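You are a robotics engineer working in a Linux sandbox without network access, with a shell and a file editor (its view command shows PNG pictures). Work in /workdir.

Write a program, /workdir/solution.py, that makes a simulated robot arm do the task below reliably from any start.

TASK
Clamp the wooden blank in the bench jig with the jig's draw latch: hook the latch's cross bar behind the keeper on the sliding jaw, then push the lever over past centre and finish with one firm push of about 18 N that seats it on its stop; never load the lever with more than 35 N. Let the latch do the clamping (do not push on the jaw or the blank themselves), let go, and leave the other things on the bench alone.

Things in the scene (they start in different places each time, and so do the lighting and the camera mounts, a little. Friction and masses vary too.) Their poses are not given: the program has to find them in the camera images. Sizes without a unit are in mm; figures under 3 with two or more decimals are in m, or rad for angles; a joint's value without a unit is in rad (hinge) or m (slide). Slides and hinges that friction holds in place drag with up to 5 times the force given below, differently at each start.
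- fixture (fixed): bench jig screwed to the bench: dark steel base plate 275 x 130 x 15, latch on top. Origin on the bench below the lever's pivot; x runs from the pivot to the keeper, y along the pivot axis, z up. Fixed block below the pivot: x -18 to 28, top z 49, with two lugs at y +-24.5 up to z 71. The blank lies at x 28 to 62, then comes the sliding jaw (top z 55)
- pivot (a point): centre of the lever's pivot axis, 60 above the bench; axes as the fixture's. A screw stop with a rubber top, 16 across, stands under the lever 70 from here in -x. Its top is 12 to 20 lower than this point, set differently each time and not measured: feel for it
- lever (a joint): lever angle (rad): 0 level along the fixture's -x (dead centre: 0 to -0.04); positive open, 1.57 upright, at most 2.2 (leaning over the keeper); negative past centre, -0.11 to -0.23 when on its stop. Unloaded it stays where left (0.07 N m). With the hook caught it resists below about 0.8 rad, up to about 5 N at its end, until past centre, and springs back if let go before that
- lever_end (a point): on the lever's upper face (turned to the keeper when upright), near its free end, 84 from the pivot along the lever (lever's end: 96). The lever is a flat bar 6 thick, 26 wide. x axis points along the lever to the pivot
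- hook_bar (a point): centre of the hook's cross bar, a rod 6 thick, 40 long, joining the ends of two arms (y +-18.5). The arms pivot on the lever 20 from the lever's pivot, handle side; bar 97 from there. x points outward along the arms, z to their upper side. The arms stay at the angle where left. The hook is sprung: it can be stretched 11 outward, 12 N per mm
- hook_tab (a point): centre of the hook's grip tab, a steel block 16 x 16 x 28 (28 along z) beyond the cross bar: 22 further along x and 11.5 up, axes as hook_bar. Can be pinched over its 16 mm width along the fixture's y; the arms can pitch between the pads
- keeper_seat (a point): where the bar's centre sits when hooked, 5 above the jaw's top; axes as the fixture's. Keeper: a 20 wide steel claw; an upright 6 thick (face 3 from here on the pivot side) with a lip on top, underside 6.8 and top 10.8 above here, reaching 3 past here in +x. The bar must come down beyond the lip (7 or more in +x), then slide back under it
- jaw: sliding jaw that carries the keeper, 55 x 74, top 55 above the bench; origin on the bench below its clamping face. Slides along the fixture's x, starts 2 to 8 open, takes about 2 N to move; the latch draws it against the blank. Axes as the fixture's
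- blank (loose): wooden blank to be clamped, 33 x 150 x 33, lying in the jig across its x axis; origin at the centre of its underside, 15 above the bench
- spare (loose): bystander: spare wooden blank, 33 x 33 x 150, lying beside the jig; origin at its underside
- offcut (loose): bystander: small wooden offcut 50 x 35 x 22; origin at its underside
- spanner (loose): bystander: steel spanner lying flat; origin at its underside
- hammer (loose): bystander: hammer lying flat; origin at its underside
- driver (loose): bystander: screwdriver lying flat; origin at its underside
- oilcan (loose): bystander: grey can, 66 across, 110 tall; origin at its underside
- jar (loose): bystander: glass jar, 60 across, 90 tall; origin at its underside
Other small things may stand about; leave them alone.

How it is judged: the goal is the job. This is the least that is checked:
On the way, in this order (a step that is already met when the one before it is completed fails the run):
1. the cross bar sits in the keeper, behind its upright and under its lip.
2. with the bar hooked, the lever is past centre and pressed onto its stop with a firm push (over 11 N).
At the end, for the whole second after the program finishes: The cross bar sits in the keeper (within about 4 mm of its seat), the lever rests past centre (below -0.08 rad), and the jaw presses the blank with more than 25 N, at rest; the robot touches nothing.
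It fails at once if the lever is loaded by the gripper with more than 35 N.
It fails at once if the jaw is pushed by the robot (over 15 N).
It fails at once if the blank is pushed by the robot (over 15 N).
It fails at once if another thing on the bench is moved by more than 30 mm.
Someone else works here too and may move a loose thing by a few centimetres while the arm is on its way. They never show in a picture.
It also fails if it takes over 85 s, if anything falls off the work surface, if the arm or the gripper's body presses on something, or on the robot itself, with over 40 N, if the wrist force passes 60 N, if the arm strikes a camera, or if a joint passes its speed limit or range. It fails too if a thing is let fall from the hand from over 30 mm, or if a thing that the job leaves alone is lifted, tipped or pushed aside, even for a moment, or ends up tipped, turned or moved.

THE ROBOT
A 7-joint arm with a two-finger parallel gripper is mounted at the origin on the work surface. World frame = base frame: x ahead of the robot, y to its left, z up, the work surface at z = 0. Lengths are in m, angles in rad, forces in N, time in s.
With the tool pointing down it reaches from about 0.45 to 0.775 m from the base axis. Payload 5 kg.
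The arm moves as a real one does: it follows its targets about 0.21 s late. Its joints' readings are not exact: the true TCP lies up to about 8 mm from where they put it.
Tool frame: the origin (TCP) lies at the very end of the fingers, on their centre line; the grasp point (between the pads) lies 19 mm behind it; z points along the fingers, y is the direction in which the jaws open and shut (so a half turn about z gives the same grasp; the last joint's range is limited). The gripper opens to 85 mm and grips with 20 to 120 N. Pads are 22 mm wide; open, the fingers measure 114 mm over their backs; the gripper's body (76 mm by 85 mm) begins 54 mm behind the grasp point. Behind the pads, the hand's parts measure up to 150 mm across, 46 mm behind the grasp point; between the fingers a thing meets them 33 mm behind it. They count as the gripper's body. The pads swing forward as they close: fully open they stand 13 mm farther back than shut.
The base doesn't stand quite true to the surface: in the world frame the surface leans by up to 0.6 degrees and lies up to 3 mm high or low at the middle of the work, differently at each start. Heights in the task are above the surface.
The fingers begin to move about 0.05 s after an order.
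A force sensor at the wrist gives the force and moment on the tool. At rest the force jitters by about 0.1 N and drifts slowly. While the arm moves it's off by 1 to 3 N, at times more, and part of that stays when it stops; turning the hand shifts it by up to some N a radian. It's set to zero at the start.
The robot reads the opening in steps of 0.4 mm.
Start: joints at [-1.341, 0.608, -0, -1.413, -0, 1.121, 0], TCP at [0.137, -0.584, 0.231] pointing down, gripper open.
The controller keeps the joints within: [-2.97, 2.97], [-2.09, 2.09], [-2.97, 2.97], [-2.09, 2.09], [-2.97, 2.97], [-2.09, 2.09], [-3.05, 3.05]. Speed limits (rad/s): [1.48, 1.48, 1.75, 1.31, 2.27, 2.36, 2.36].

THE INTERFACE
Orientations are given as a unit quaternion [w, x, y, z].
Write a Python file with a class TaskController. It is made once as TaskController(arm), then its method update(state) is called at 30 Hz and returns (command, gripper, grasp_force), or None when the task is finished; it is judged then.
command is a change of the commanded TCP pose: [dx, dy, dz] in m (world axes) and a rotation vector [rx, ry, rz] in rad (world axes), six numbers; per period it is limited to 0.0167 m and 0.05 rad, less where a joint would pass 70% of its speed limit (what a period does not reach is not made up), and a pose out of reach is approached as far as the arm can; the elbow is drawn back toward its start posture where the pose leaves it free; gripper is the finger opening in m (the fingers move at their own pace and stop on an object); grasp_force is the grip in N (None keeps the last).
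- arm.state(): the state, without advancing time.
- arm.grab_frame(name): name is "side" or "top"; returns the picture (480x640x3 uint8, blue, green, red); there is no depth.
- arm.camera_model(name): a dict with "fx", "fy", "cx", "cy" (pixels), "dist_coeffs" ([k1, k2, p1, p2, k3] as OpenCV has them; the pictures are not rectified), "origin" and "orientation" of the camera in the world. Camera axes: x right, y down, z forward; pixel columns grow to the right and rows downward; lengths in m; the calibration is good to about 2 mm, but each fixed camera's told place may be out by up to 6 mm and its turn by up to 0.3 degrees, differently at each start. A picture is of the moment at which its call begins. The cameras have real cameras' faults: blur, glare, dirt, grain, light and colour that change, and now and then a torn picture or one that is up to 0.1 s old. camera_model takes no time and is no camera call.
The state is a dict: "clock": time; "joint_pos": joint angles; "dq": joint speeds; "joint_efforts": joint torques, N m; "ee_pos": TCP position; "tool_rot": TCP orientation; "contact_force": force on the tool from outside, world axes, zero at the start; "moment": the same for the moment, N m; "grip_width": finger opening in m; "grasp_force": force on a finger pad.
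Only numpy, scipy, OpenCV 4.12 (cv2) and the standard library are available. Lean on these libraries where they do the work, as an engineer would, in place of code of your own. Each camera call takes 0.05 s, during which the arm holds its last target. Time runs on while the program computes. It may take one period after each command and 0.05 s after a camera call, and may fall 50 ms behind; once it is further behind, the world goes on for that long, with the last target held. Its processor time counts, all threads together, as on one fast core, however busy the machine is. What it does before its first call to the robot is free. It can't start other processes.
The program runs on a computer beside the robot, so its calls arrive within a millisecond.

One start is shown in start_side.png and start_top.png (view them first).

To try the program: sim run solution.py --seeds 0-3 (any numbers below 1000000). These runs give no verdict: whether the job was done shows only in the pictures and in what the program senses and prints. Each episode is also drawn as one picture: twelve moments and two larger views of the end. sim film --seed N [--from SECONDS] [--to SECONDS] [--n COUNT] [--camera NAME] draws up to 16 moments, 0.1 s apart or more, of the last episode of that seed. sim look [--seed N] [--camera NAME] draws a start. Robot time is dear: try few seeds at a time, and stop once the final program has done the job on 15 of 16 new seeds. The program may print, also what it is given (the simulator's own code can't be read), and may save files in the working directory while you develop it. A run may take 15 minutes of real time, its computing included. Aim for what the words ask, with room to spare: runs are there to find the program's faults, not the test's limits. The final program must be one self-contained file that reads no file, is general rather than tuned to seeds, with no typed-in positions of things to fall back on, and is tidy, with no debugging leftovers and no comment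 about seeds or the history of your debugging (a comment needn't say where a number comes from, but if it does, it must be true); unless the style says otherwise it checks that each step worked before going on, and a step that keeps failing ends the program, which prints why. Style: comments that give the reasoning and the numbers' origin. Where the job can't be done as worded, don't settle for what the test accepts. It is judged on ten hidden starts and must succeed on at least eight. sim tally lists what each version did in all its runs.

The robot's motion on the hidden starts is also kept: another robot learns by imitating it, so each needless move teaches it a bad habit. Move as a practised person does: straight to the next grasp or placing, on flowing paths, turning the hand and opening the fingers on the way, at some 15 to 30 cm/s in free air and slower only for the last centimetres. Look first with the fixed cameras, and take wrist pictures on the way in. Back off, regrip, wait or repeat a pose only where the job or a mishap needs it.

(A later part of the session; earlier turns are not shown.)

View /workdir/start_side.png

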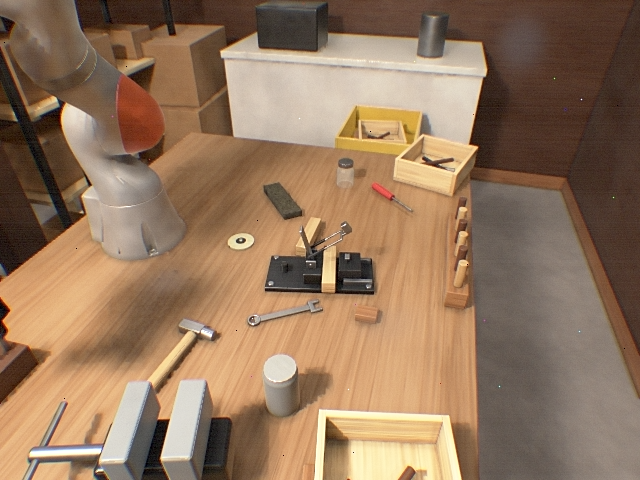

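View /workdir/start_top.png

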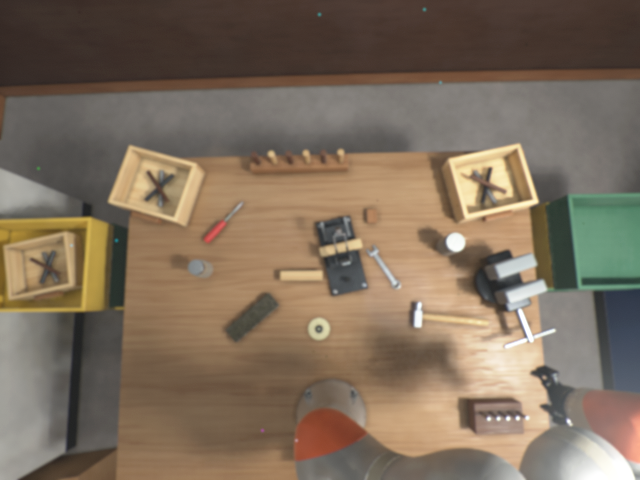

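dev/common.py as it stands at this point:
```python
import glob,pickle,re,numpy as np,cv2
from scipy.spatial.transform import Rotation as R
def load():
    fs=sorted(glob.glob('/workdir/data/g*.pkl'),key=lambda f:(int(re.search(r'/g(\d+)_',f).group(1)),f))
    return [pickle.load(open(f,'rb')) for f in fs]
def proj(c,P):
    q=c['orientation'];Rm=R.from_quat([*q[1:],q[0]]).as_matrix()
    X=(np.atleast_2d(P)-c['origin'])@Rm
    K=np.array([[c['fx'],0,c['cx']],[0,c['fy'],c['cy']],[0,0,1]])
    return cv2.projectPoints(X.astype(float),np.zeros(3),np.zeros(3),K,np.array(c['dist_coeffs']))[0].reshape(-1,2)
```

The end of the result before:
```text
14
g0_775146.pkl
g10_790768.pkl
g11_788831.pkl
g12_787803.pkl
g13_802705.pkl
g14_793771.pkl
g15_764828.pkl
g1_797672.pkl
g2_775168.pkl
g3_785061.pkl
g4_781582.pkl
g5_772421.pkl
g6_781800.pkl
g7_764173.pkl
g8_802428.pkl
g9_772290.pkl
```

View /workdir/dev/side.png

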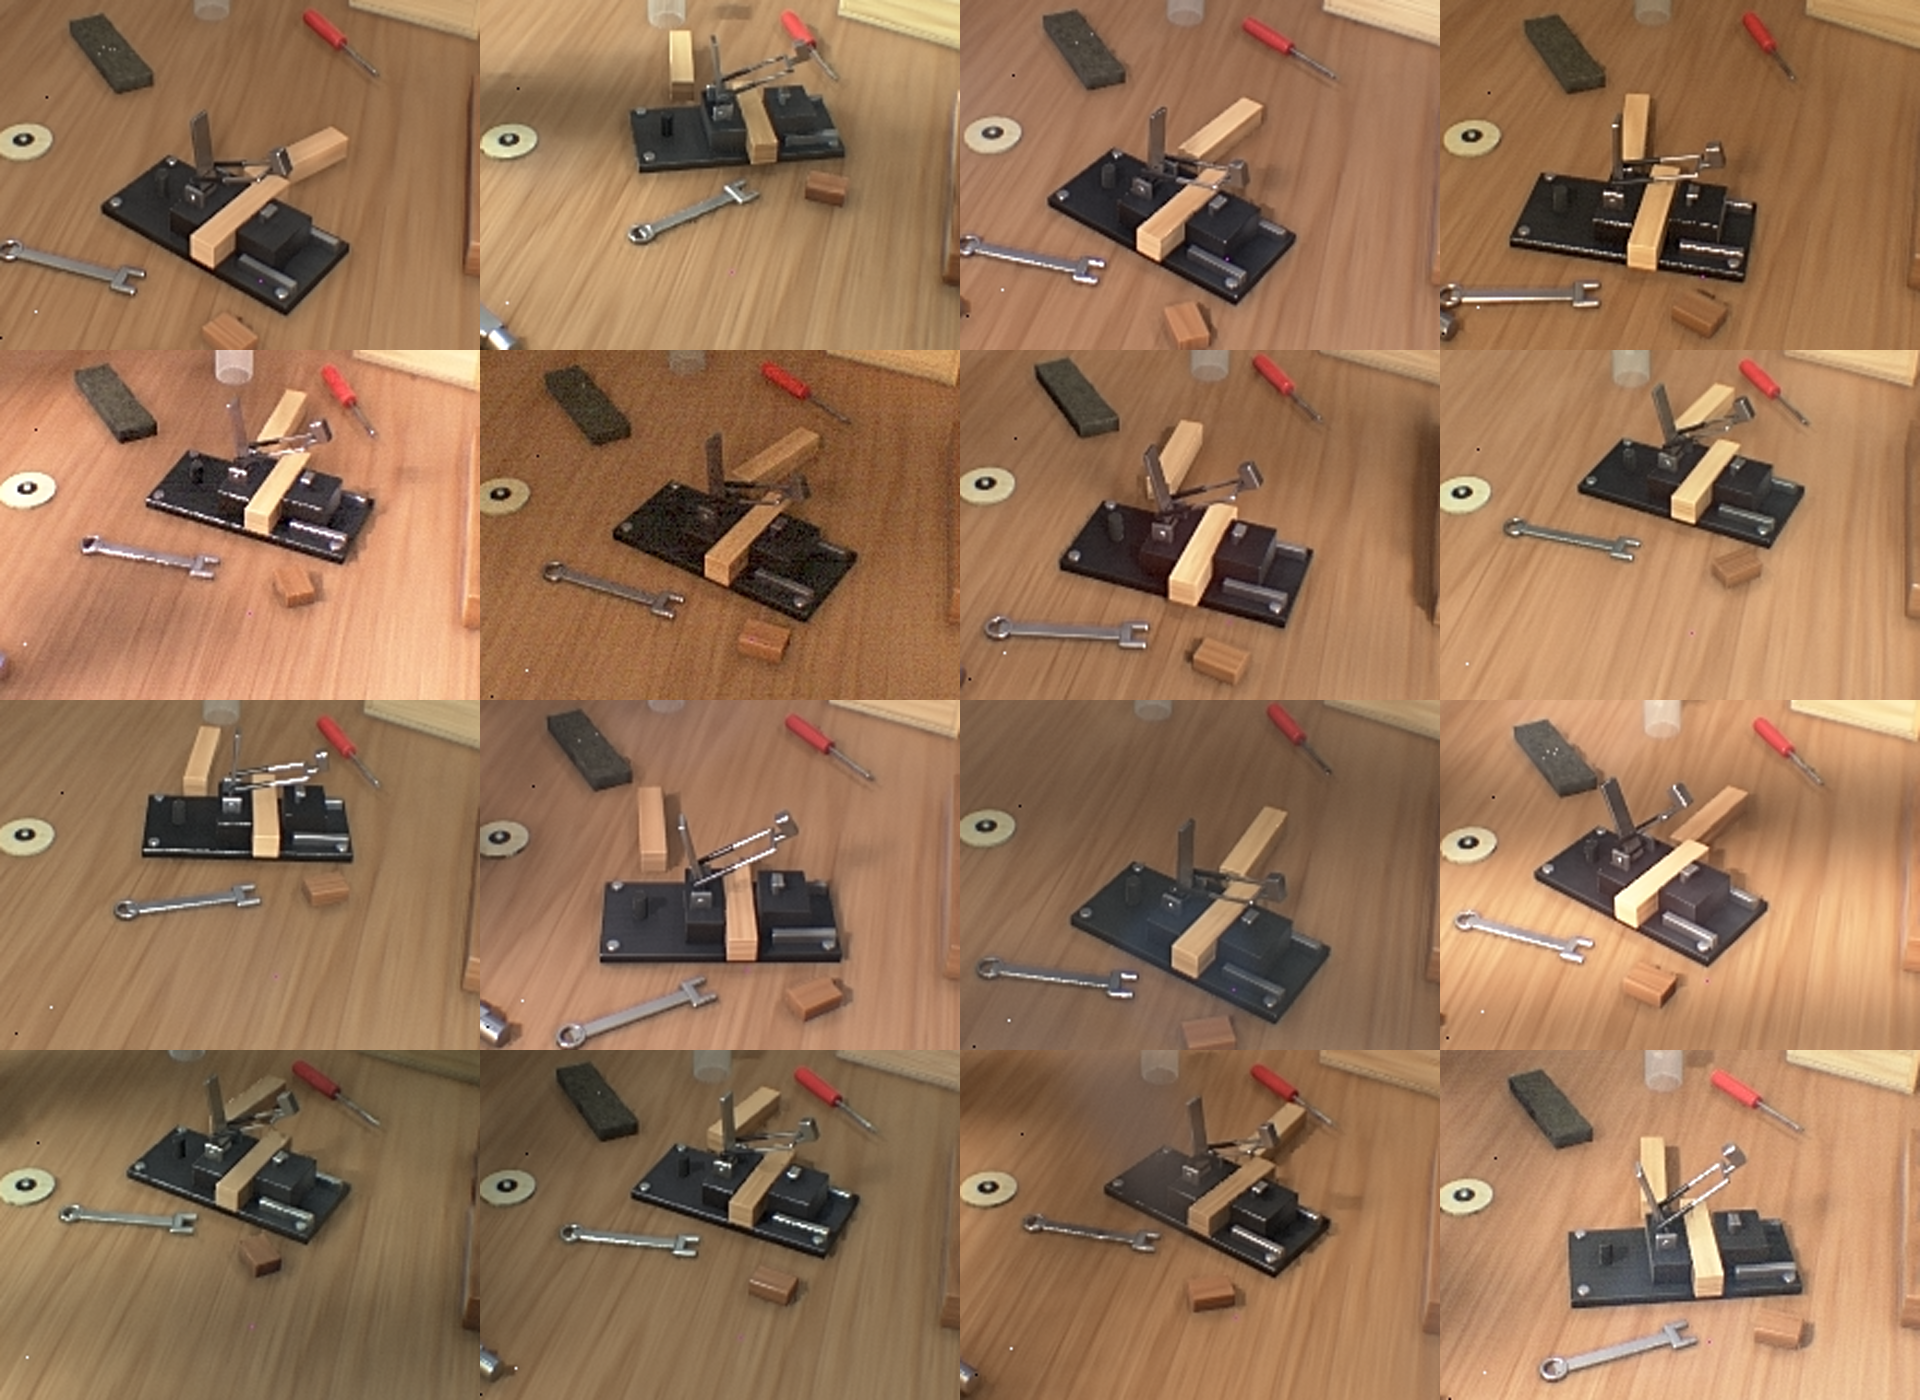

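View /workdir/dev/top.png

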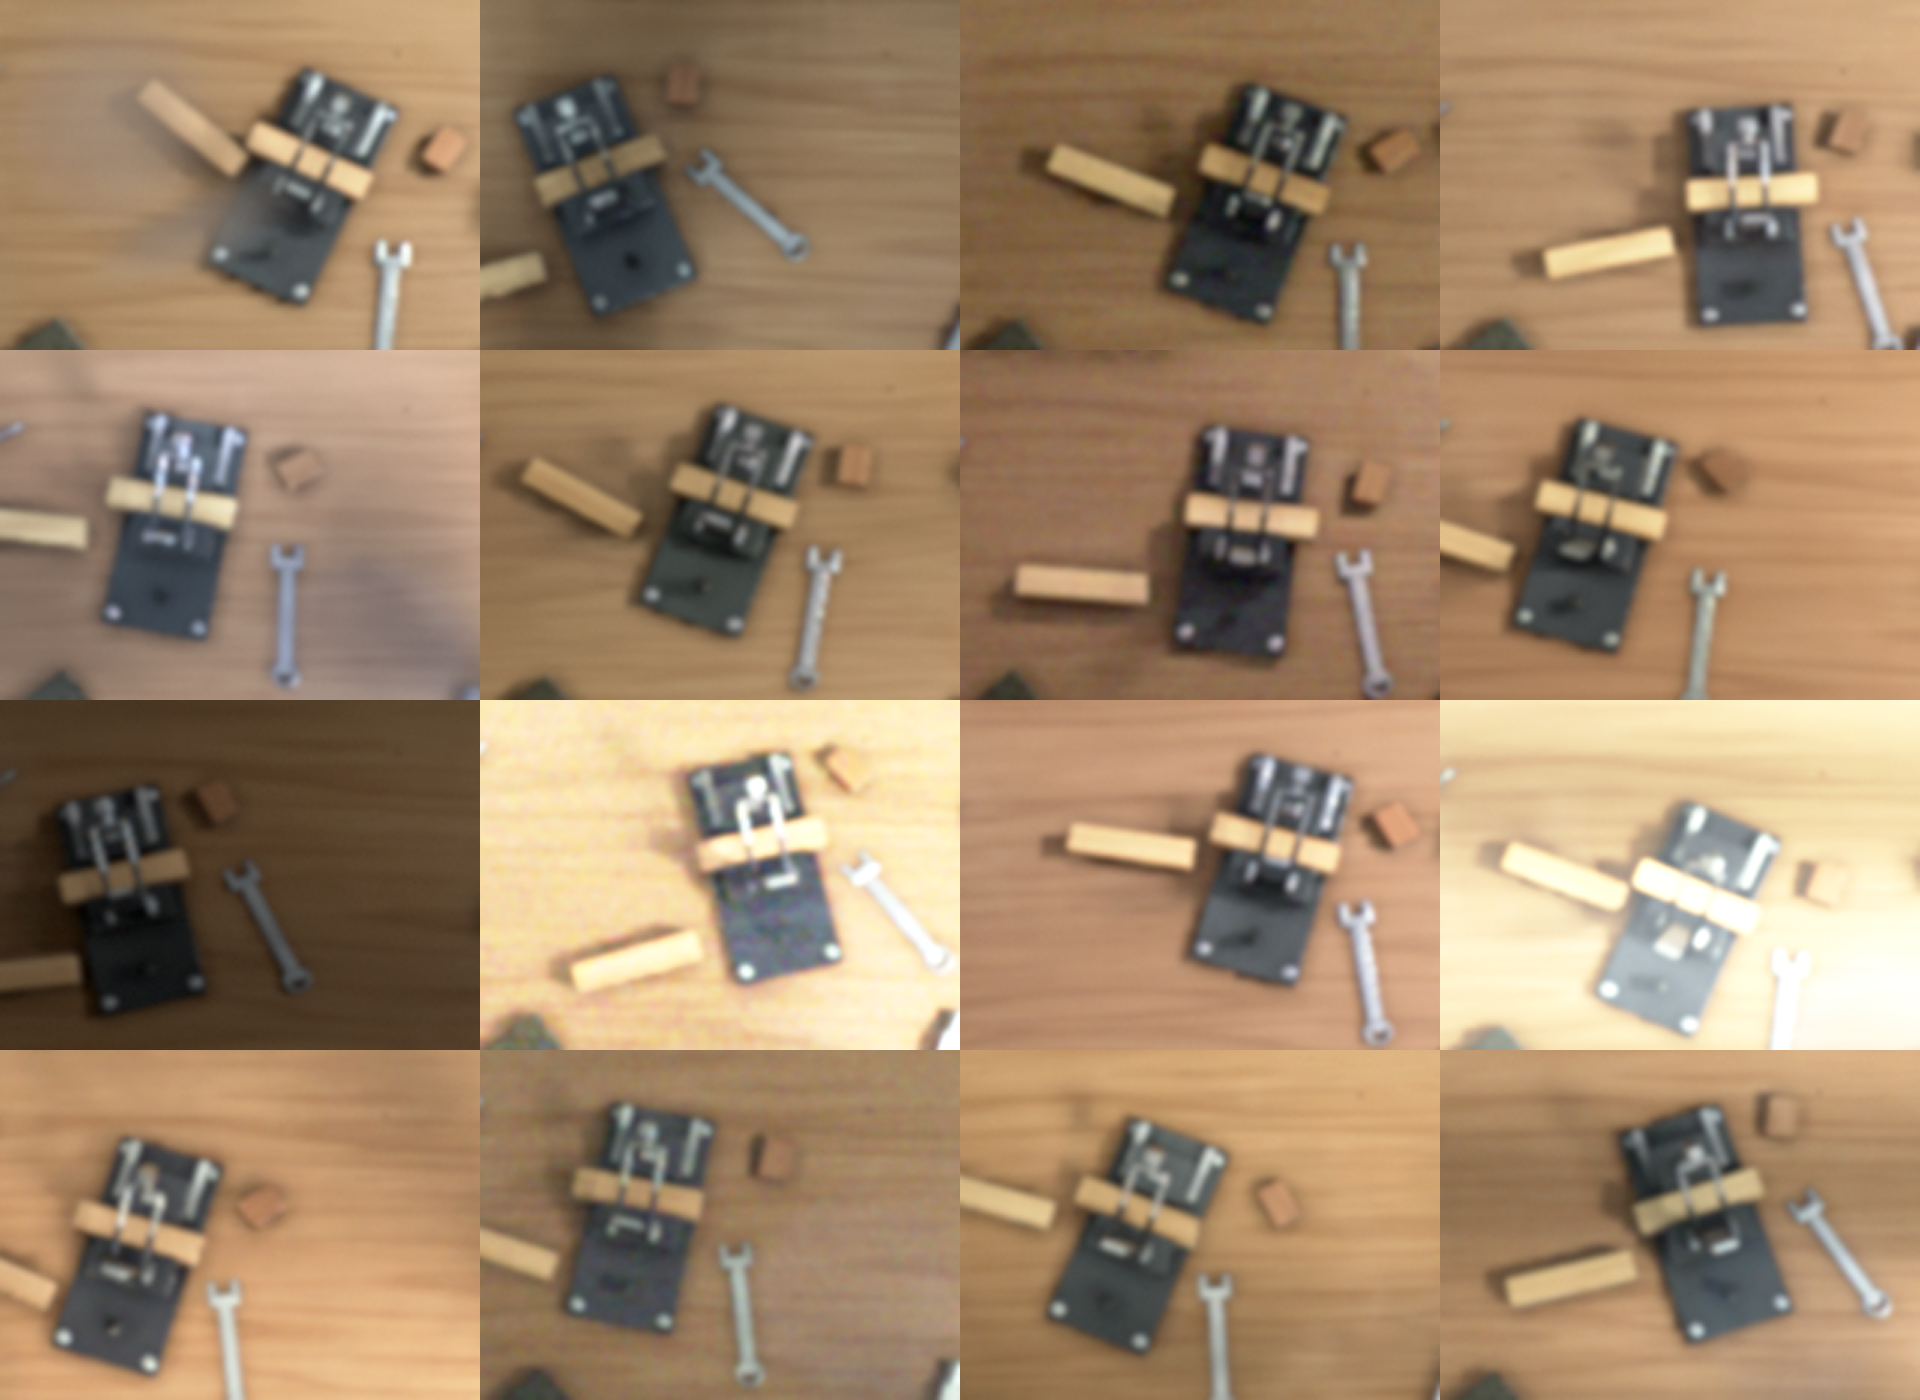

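```bash
cd /workdir/dev; python3 -c "
from common import *
D=load()
T=[]
for i,(cx,cy) in((9,(240,170)),(2,(215,190)),(6,(230,170)),(15,(245,200))):
    d=D[i];u,v=proj(d['cam']['side'],[.6,0,.03])[0].astype(int)
    u=int(u-110+cx*220/480);v=int(v-80+cy*160/350)
    im=np.mean(d['side'],0)[v-48:v+48,u-64:u+64]
    im=(255*(im/255)**.7).astype(np.uint8)
    T.append(cv2.resize(im,None,fx=7.5,fy=7.5,interpolation=cv2.INTER_CUBIC))
cv2.imwrite('z.png',np.vstack([np.hstack(T[:2]),np.hstack(T[2:])]))
for d in D: print([np.round([np.abs(f.astype(float)-np.median(d[n],0)).mean() for f in d[n]],1) for n in('side','top')])
"
```

View /workdir/dev/z.png

```text
[array([0.7, 0.7, 0.7, 0.7, 0.7]), array([0.3, 0.3, 0.3, 1.5, 0.3])]
[array([2.2, 1.9, 1.8, 1.9, 2.2]), array([0.4, 0.4, 0.5, 0.4, 0.4])]
[array([0.7, 0.7, 0.7, 0.7, 0.7]), array([2.3, 2. , 2. , 2.3, 2.3])]
[array([1.2, 1.2, 1.2, 1.2, 1.2]), array([0.6, 0.6, 0.9, 0.6, 0.6])]
[array([2.2, 2.2, 2.2, 2.2, 2.2]), array([1.1, 1.8, 0.1, 1.4, 1.1])]
[array([4.5, 4.4, 4.4, 4.4, 4.5]), array([3.3, 2.9, 2.6, 2.9, 3.2])]
[array([4.9, 4.3, 4. , 4.3, 4.9]), array([2.7, 2.5, 2.5, 3.4, 2.9])]
[array([2. , 1.9, 1.7, 1.8, 2.1]), array([0.5, 0.5, 0.6, 3.6, 0.7])]
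[array([0.9, 0.9, 0.9, 0.9, 0.9]), array([2.7, 2.4, 2.1, 2.6, 2.8])]
[array([1. , 0.9, 0.9, 0.9, 1. ]), array([2.6, 2.6, 2.7, 3.3, 2.6])]
[array([5.2, 4.6, 4.1, 4.6, 5. ]), array([0.5, 0.5, 3.2, 0.9, 0.5])]
[array([15.7, 13.7, 12.6, 13.6, 15.5]), array([15.6, 14.6, 12.8, 13.5, 15.7])]
[array([6.6, 6.1, 5.2, 6.1, 6.7]), array([1.9, 0.6, 1. , 1.5, 0.6])]
[array([0.7, 0.7, 0.7, 0.7, 0.7]), array([1.7, 1.7, 1.6, 1.7, 1.6])]
[array([1.6, 1.4, 1.4, 1.4, 1.6]), array([0.5, 0.5, 0.5, 0.5, 1.3])]
[array([2. , 1.9, 1.9, 1.9, 1.9]), array([10.7,  9.4,  8. ,  9.4, 10.1])]
```

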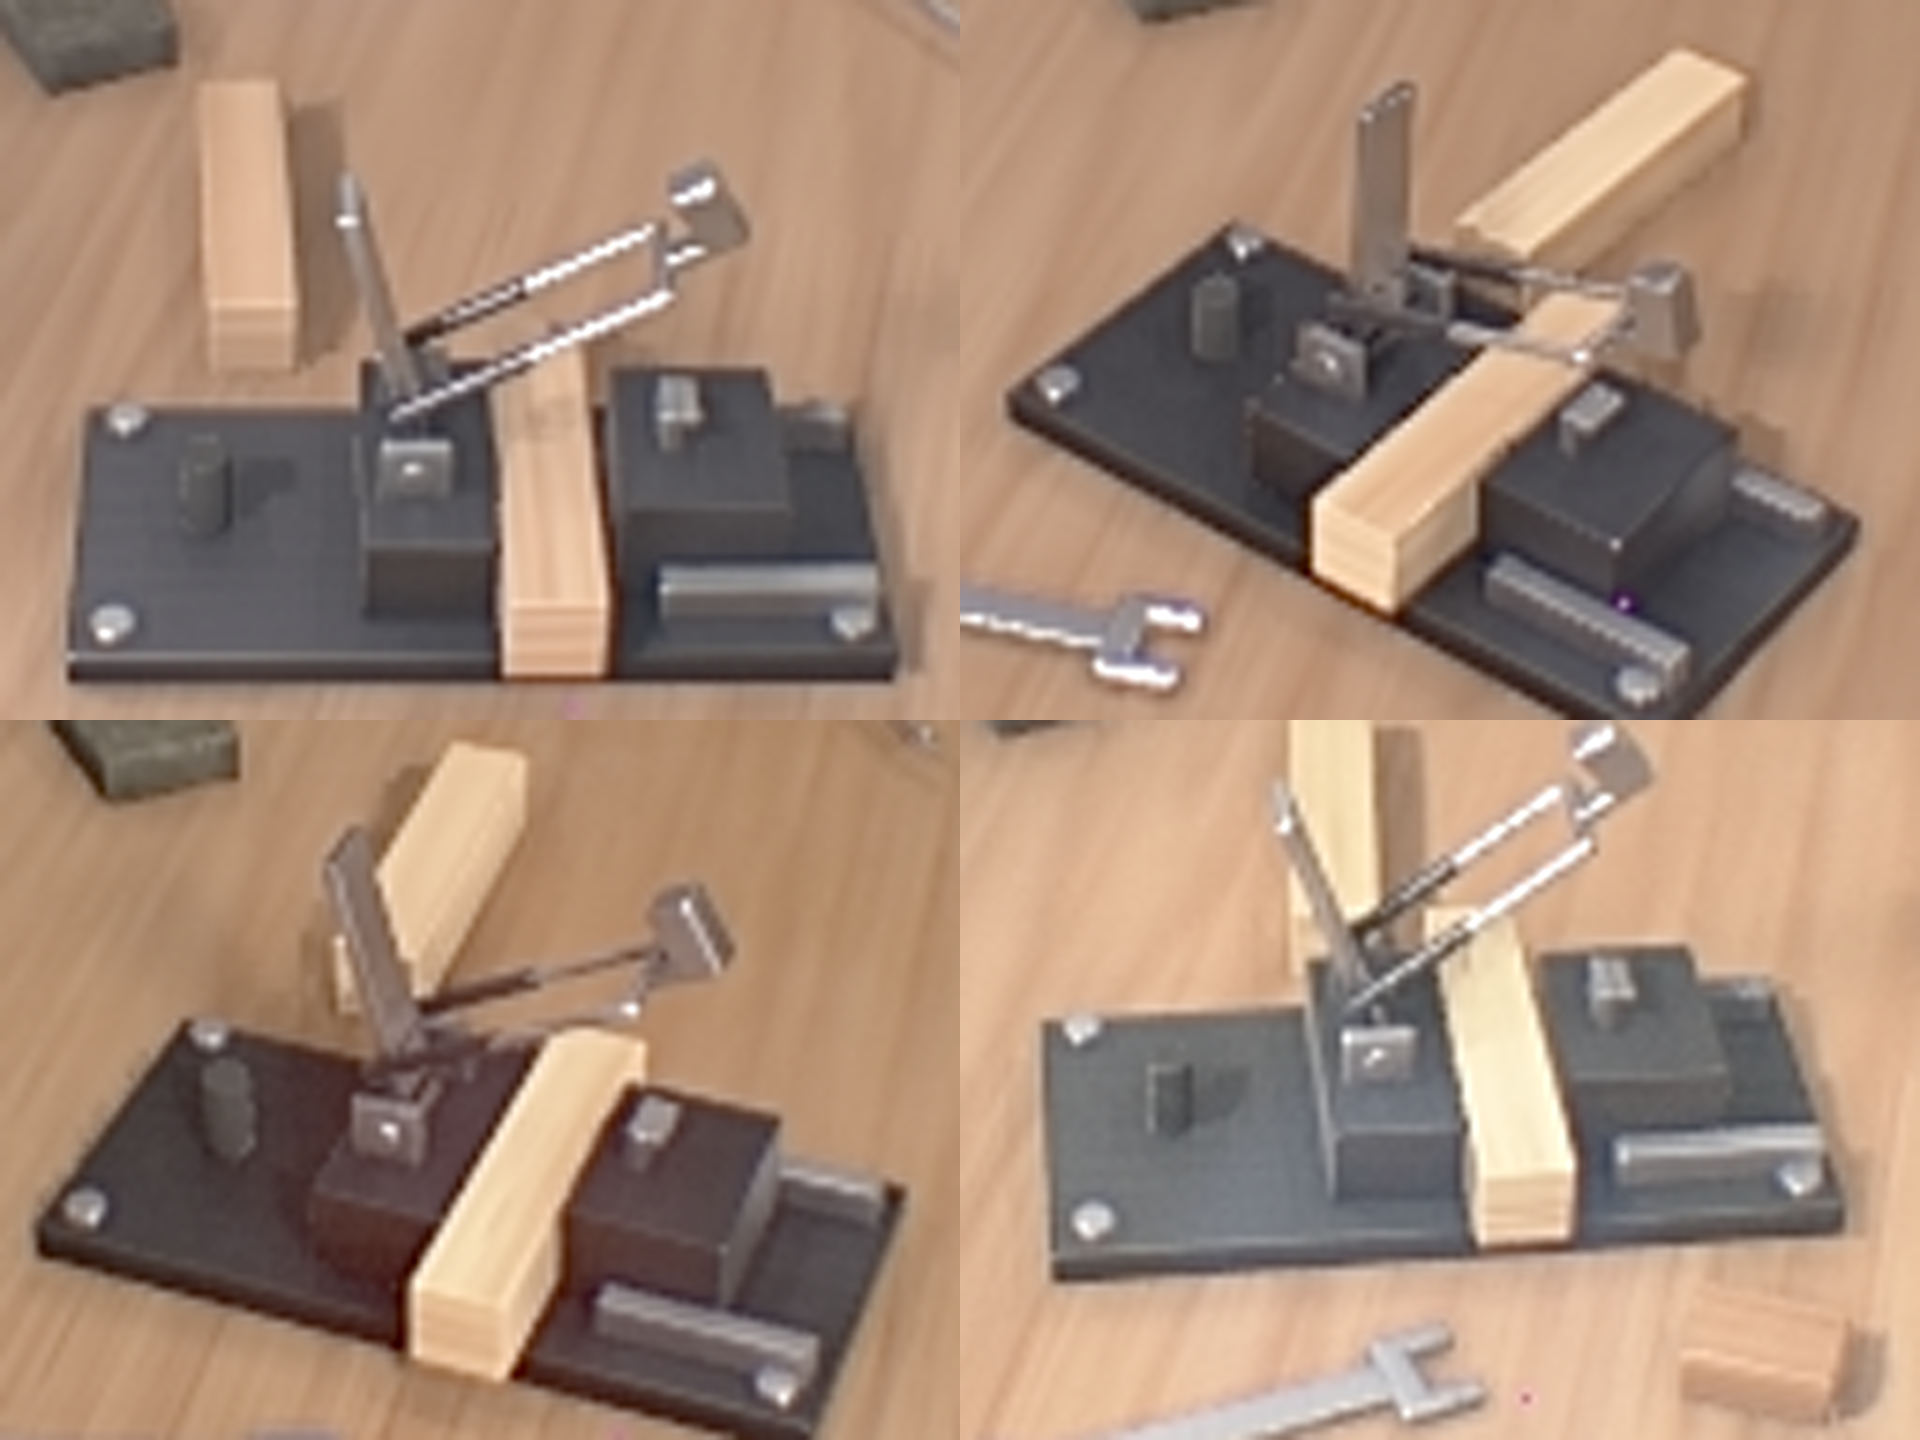

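```bash
cd /workdir/dev; cat > vision.py <<'E'
import itertools

import cv2
import numpy as np
from scipy.ndimage import map_coordinates
from scipy.optimize import least_squares, minimize
from scipy.spatial.transform import Rotation

MM = 1e-3

# ---- The jig, in mm in its own frame (x pivot to keeper, z up). ----
PIVOT = np.array([0.0, 0.0, 60.0])
CRANK, ARM, LEVER = 20.0, 97.0, 96.0
TAB = np.array([ARM + 22.0, 0.0, 11.5])
PLATE_X = (-115.0, 160.0)


def box(x, y, z):
    """The eight corners of a box, given its ranges."""
    return np.array(list(itertools.product(x, y, z)), float)


PLATE = box(PLATE_X, (-65, 65), (0, 15))
BLOCK = box((-18, 28), (-37, 37), (15, 49))
BLANK = box((28, 62), (-85, 85), (15, 48))
JAW = box((64, 125), (-37, 37), (15, 55))
RAILS = box((80, 156), (-48, 48), (15, 27))


def pitch(angle):
    """Rotation that raises the jig's x axis toward its z axis."""
    c, s = np.cos(angle), np.sin(angle)
    return np.array([[c, 0, -s], [0, 1, 0], [s, 0, c]])


def on_lever(points, lever):
    """Jig coordinates of points given along the lever (x), its upper face at -z."""
    return PIVOT + np.asarray(points, float) @ pitch(np.pi - lever).T


def on_hook(points, lever, hook):
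    """Jig coordinates of points given in the hook's frame, origin at its hinge."""
    return on_lever([CRANK, 0, 0], lever) + np.asarray(points, float) @ pitch(hook).T


def rotation(quaternion):
    return Rotation.from_quat(quaternion, scalar_first=True)


class Jig:
    """The jig's pose in the world."""

    def __init__(self, x, y, yaw, z=0.0):
        self.origin, self.yaw = np.array([x, y, z]), yaw
        self.axes = Rotation.from_euler("z", yaw).as_matrix()

    def world(self, points):
        return self.origin + np.asarray(points, float) * MM @ self.axes.T

    def local(self, points):
        return (points - self.origin) @ self.axes / MM


class Camera:
    def __init__(self, model):
        self.origin = np.asarray(model["origin"], float)
        self.axes = rotation(model["orientation"]).as_matrix()
        self.matrix = np.array([[model["fx"], 0, model["cx"]], [0, model["fy"], model["cy"]], [0, 0, 1]])
        self.distortion = np.asarray(model["dist_coeffs"], float)

    def project(self, points):
        local = ((points - self.origin) @ self.axes).reshape(-1, 3)
        pixels = cv2.projectPoints(local, np.zeros(3), np.zeros(3), self.matrix, self.distortion)[0]
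        return pixels.reshape(points.shape[:-1] + (2,))


def sample(image, pixels):
    """Bilinear samples of a picture at an array of (column, row) positions."""
    flat = pixels.reshape(-1, 1, 2).astype(np.float32)
    values = cv2.remap(image, flat, None, cv2.INTER_LINEAR, borderMode=cv2.BORDER_REPLICATE)
    return values.reshape(pixels.shape[:-1] + image.shape[2:])


def outline(corners, step):
    """Points every `step` px round the outline of a projected convex body.

    Returns each point as weights on the corners, and its outward normal."""
    hull = cv2.convexHull(corners.astype(np.float32), returnPoints=False).ravel()
    weights, normals = [], []
    for a, b in zip(hull, np.roll(hull, -1)):
        edge = corners[b] - corners[a]
        length = np.hypot(*edge)
        count = int(round(length / step))
        if count:
            share = (np.arange(count) + 0.5) / count
            w = np.zeros((count, len(corners)))
            w[:, a], w[:, b] = 1 - share, share
            weights.append(w)
            normals.append(np.tile([edge[1] / length, -edge[0] / length], (count, 1)))
    return np.vstack(weights), np.vstack(normals)


def clear_of(pixels, bodies, margin):
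    """Which pixels lie more than `margin` px outside all the projected bodies."""
    hulls = [cv2.convexHull(b.astype(np.float32)) for b in bodies]
    return np.array([all(cv2.pointPolygonTest(h, (float(u), float(v)), True) < -margin for h in hulls)
                     for u, v in pixels])


def spot_jig(camera, image):
    """Rough pose from above: a dark plate crossed by the pale blank, on pale wood."""
    cell, half = 0.006, 30
    xs, ys = np.arange(0.2, 1.0, cell), np.arange(-0.55, 0.55, cell)
    x, y = np.meshgrid(xs, ys, indexing="ij")
    plan = np.log(sample(image[..., 2], camera.project(np.dstack([x, y, np.full_like(x, 0.025)]))) + 10)
    u, v = np.mgrid[-half:half + 1, -half:half + 1] * cell / MM
    middle = np.mean(PLATE_X)
    best = (-1.0, None)
    for yaw in np.radians(np.arange(-180, 180, 6)):
        along = u * np.cos(yaw) + v * np.sin(yaw)
        across = np.abs(v * np.cos(yaw) - u * np.sin(yaw))
        plate = (np.abs(along) < 137.5) & (across < 65)
        rim = (np.abs(along) < 160) & (across < 88)
        blank = (np.abs(along + middle - 45) < 17) & (across < 75)
        dark = plate & ~blank
        template = np.where(dark, -1 / dark.sum(), rim / (rim & ~dark).sum()).astype(np.float32)
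        _, score, _, (j, i) = cv2.minMaxLoc(cv2.matchTemplate(plan, template, cv2.TM_CCOEFF_NORMED))
        if score > best[0]:
            best = (score, Jig(xs[i + half] - middle * MM * np.cos(yaw), ys[j + half] - middle * MM * np.sin(yaw), yaw))
    return best


def fit_plate(camera, image, jig):
    """Fit the plate's outline to the dark-to-wood edges; returns the pose and the share that fits."""
    red = cv2.GaussianBlur(image[..., 2], (0, 0), 0.7)
    for reach in (8.0, 4.0, 2.5):
        corners = camera.project(jig.world(PLATE))
        weights, normals = outline(corners, 1.5)
        others = [camera.project(jig.world(b)) for b in (BLOCK, BLANK, JAW)]
        keep = clear_of(weights @ corners, others, 1.5)
        model, normals = weights[keep] @ PLATE, normals[keep]
        steps = np.arange(-reach, reach + 0.01, 0.125)
        rays = camera.project(jig.world(model))[:, None] + steps[:, None] * normals[:, None]
        rise = sample(red, rays + 0.5 * normals[:, None]) - sample(red, rays - 0.5 * normals[:, None])
        found = rays[np.arange(len(rays)), rise.argmax(1)]

        def misses(p):
            # p[3] lets blur and glare shrink the dark outline evenly.
            return ((camera.project(Jig(*p[:3]).world(model)) - found) * normals).sum(1) + p[3]

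        fit = least_squares(misses, [*jig.origin[:2], jig.yaw, 0], loss="soft_l1", f_scale=0.3,
                            x_scale=[MM, MM, 0.01, 0.3])
        jig = Jig(*fit.x[:3])
    return jig, np.mean(np.abs(fit.fun) < 0.7), fit.x[3]
E
cat > t1.py <<'E'
from common import *
from vision import *
import time
D=load();out=[]
for i,d in enumerate(D):
    t=time.process_time()
    C={n:Camera(d['cam'][n]) for n in('side','top')}
    I={n:np.median(d[n][:3],0).astype(np.float32) for n in C}
    sc,j=spot_jig(C['top'],I['top'])
    jt,qt,bt=fit_plate(C['top'],I['top'],j)
    js,qs,bs=fit_plate(C['side'],I['side'],jt)
    print(i,round(sc,2),np.round([*jt.origin[:2]*1e3,np.degrees(jt.yaw),qt,bt],2),np.round([*(js.origin-jt.origin)[:2]*1e3,np.degrees(js.yaw-jt.yaw),qs,bs],2),round(time.process_time()-t,2))
    out.append((C,I,jt,js))
pickle.dump(out,open('fits.pkl','wb'))
rows=[]
for n,k,pl in(('top',2,15),('top',2,55),('side',3,15),('side',3,55),('side',3,-28)):
    x,y=np.meshgrid(np.arange(-140,180,.25),np.arange(80,-80,-.5))
    P=np.dstack([x,y,0*x+pl]) if pl>0 else np.dstack([x,0*x+pl,y+40])
    acc=np.mean([cv2.remap(o[1][n]/o[1][n].mean(),o[0][n].project(o[k].world(P)).astype(np.float32),None,cv2.INTER_CUBIC) for o in out],0)
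    im=(np.clip(acc/1.6,0,1)**.6*255).astype(np.uint8)
    for X in range(-120,180,20): cv2.line(im,((X+140)*4,0),((X+140)*4,320),(0,255,0) if X else (0,0,255),1)
    rows.append(im)
cv2.imwrite('z.png',np.vstack(rows))
E
python3 t1.py
```

View /workdir/dev/z.png

```text
0 0.52 [573.71 -60.45 -24.91   0.7    1.02] [-1.62 -4.91 -0.09  0.96 -0.23] 0.42
1 0.49 [5.6226e+02 1.3225e+02 2.2930e+01 8.0000e-01 5.0000e-01] [  3.97 -12.72  -0.45   0.92  -0.52] 0.37
2 0.51 [ 5.5068e+02 -5.2580e+01 -2.0860e+01  6.2000e-01  4.8000e-01] [ 3.99 -2.17  0.04  0.91 -0.4 ] 0.37
3 0.54 [ 5.3561e+02 -7.5000e+01  2.9000e+00  6.9000e-01  2.5000e-01] [ 6.27 -4.64  1.68  0.94 -0.81] 0.37
4 0.56 [ 5.8602e+02  8.5700e+01 -1.1500e+01  8.4000e-01  2.0000e-02] [-2.85  2.45  0.71  0.89 -0.22] 0.25
5 0.51 [ 5.9221e+02  7.3700e+00 -2.2170e+01  6.4000e-01  4.9000e-01] [ 1.42 -4.69  0.28  0.98 -0.21] 0.36
6 0.51 [ 5.6387e+02 -4.2120e+01 -5.6500e+00  5.4000e-01  8.1000e-01] [ 4.13  6.25 -1.13  0.91 -0.31] 0.38
7 0.55 [ 5.7135e+02  1.1277e+02 -1.3880e+01  6.5000e-01  4.3000e-01] [-3.04  3.03 -0.06  0.92 -0.26] 0.38
8 0.49 [5.5195e+02 1.3750e+02 1.2620e+01 5.4000e-01 7.3000e-01] [ 0.12 -9.98  1.81  0.92 -0.49] 0.37
9 0.6 [ 5.9604e+02 -5.3000e+01  1.3290e+01  7.5000e-01  2.1000e-01] [-10.34  -5.68   0.5    0.9   -0.42] 0.32
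10 0.51 [592.61 -75.44 -18.27   0.62   0.65] [3.01 3.44 0.01 0.99 0.02] 0.25
11 0.54 [ 5.3346e+02  4.8600e+00 -2.4460e+01  6.3000e-01  3.2000e-01] [ 4.26 -5.35  0.7   0.91 -0.42] 0.24
12 0.58 [ 5.4742e+02  1.3125e+02 -1.6600e+01  8.1000e-01  1.5000e-01] [-5.14 -5.77  0.68  0.92 -0.5 ] 0.25
13 0.52 [ 5.9679e+02  1.0676e+02 -1.2840e+01  7.5000e-01  5.0000e-01] [-9.01 -4.91 -0.34  0.8  -0.08] 0.26
14 0.53 [ 5.776e+02  8.950e+01 -2.354e+01  8.900e-01  3.500e-01] [ 1.77 -4.87 -0.05  0.91 -0.31] 0.24
15 0.55 [589.03 -30.63  18.21   0.84   0.74] [ -2.85 -14.48   0.99   0.94  -0.37] 0.24
```

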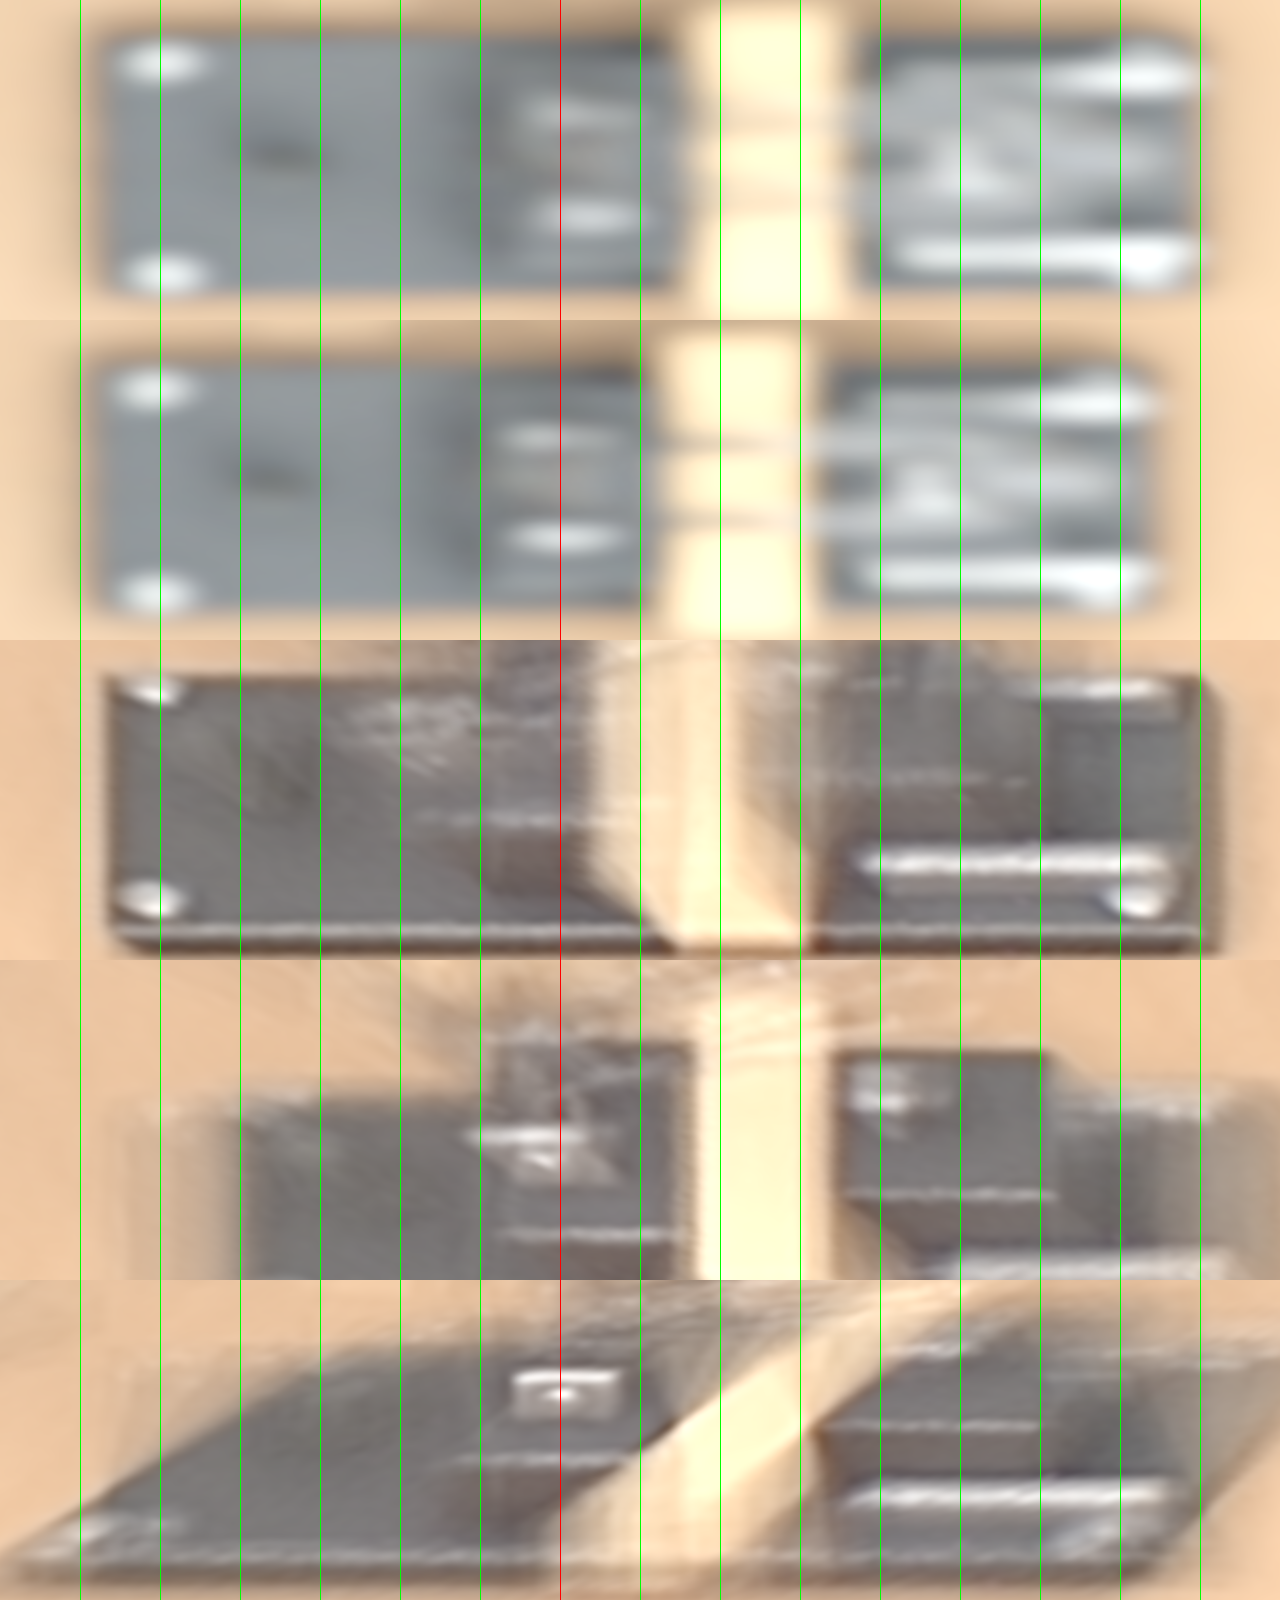

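```bash
cd /workdir/dev; cat >> vision.py <<'E'


LEVER_BAR = box((30, LEVER), (-13, 13), (-3, 3))
TAB_BLOCK = TAB + box((-8, 8), (-8, 8), (-14, 14))
HOOK_RODS = [((25, -18.5, 0), (ARM, -18.5, 0)), ((25, 18.5, 0), (ARM, 18.5, 0)), ((ARM, -18.5, 0), (ARM, 18.5, 0))]


class LatchView:
    """Scores how well a lever angle and a hook pitch explain the side picture."""

    def __init__(self, camera, image, jig):
        self.camera, self.jig = camera, jig
        self.image = np.log(cv2.GaussianBlur(image, (0, 0), 0.5) + 15)

    def pixels(self, points):
        return self.camera.project(self.jig.world(points))

    def body(self, corners):
        """Steel against wood: the outline steps up in red when crossed outward."""
        corners = self.pixels(corners)
        weights, normals = outline(corners, 1.0)
        at = weights @ corners
        step = sample(self.image, at + 0.8 * normals) - sample(self.image, at - 0.8 * normals)
        redder = step[:, 2] - step[:, 0]
        return np.mean(np.tanh(np.maximum(step[:, 2], -0.5 * step[:, 2]) / 0.3) + np.tanh(redder / 0.15))

    def rods(self, lever, hook):
        """The thin rods differ from what lies on both sides of them, be it by a glint or by being dull."""
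        ends = self.pixels(on_hook(HOOK_RODS, lever, hook))
        ridges = []
        for (a, b), count in zip(ends, (24, 24, 10)):
            at = np.linspace(a, b, count)
            normal = np.array([b[1] - a[1], a[0] - b[0]]) / np.hypot(*(b - a))
            left, middle, right = sample(self.image, np.stack([at - 2 * normal, at, at + 2 * normal]))
            ridges.append(np.sqrt(np.maximum((middle - left) * (middle - right), 0).mean(1)))
        return np.mean(np.tanh(np.concatenate(ridges) / 0.3))

    def lever(self, lever):
        return self.body(on_lever(LEVER_BAR, lever))

    def hook(self, lever, hook):
        return self.body(on_hook(TAB_BLOCK, lever, hook)) + 2 * self.rods(lever, hook)

    def fit(self):
        levers, hooks = np.arange(-0.2, 2.21, 0.02), np.arange(-0.25, 1.3, 0.015)
        scores = np.array([self.lever(a) for a in levers])
        peaks = np.flatnonzero(scores == maximum_filter1d(scores, 7))
        trials = [(scores[i] + self.hook(levers[i], h), levers[i], h)
                  for i in peaks[np.argsort(-scores[peaks])[:3]] for h in hooks]
        start = np.array(max(trials)[1:])
        fit = minimize(lambda p: -self.lever(p[0]) - self.hook(*p), start, method="Nelder-Mead",
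                       options={"initial_simplex": start + [[0, 0], [0.02, 0], [0, 0.01]], "xatol": 2e-3, "fatol": 0.02})
        self.trials=trials
        return *fit.x, -fit.fun
E
sed -i 's/import map_coordinates/import maximum_filter1d/' vision.py
cat > t2.py <<'E'
from common import *
from vision import *
import time
out=pickle.load(open('fits.pkl','rb'));T=[]
for i,(C,I,jt,js) in enumerate(out):
    t=time.process_time()
    v=LatchView(C['side'],I['side'],js);a,h,s=v.fit()
    alt=max(x for x in v.trials if abs(x[1]-a)>.15 or abs(x[2]-h)>.1)
    print(i,np.round([a,h,a+h,s,v.lever(a),v.rods(a,h),v.hook(a,h)-2*v.rods(a,h)],2),np.round(alt,2),round(time.process_time()-t,2))
    c=v.pixels(np.array([50,0,115.])).astype(int)-[40,29];S=6
    im=I['side'][c[1]:c[1]+58,c[0]:c[0]+80];im=(255*np.clip(im/np.percentile(im,99),0,1)**.8).astype(np.uint8)
    im=cv2.resize(im,None,fx=S,fy=S,interpolation=cv2.INTER_CUBIC)
    f=lambda P:((v.pixels(P)-c+.5)*S-.5).round().astype(np.int32)
    for B in(on_lever(LEVER_BAR,a),on_hook(TAB_BLOCK,a,h)): cv2.polylines(im,[cv2.convexHull(f(B))],True,(0,255,0),1)
    cv2.polylines(im,list(f(on_hook(HOOK_RODS,a,h))),False,(0,0,255),1)
    T.append(im)
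cv2.imwrite('z.png',np.vstack([np.hstack(T[i:i+4]) for i in range(0,16,4)]))
E
python3 t2.py
```

View /workdir/dev/z.png

```text
0 [1.47 0.45 1.93 2.77 0.76 0.55 0.91] [1.85 1.46 0.35] 0.77
1 [1.51 0.34 1.84 2.46 0.7  0.57 0.61] [1.69 0.84 0.34] 0.78
2 [1.62 0.26 1.87 2.08 0.66 0.37 0.69] [ 1.71  1.62 -0.17] 0.76
3 [1.52 0.29 1.81 2.53 0.53 0.68 0.64] [2.43 1.68 0.32] 0.64
4 [1.38 0.46 1.84 2.16 0.51 0.5  0.65] [1.89 1.96 0.65] 0.58
5 [1.55 0.33 1.89 2.4  0.69 0.49 0.73] [ 1.8  -0.2   0.34] 0.55
6 [1.26 0.5  1.76 2.56 0.67 0.51 0.87] [ 1.46 -0.2   0.58] 0.57
7 [1.31 0.53 1.84 2.6  0.92 0.4  0.88] [1.71 1.3  0.71] 0.51
8 [1.64 0.21 1.85 2.78 0.68 0.64 0.83] [2.04 1.34 0.2 ] 0.51
9 [1.36 0.5  1.86 3.09 0.85 0.72 0.8 ] [ 1.85 -0.16  0.64] 0.57
10 [1.58 0.24 1.82 2.62 0.81 0.47 0.87] [ 1.56  1.58 -0.19] 0.52
11 [1.19 0.76 1.95 2.75 0.96 0.4  1.  ] [ 1.79  1.2  -0.2 ] 0.59
12 [1.37 0.56 1.94 2.64 0.62 0.48 1.07] [ 1.91 -0.2   0.7 ] 0.53
13 [1.53 0.39 1.92 2.22 0.7  0.41 0.71] [ 1.62 -0.2   0.4 ] 0.57
14 [1.42 0.49 1.91 2.1  0.62 0.33 0.82] [ 1.59  1.42 -0.24] 0.61
15 [1.23 0.68 1.91 2.85 0.78 0.6  0.87] [2.46 1.52 0.73] 0.54
```

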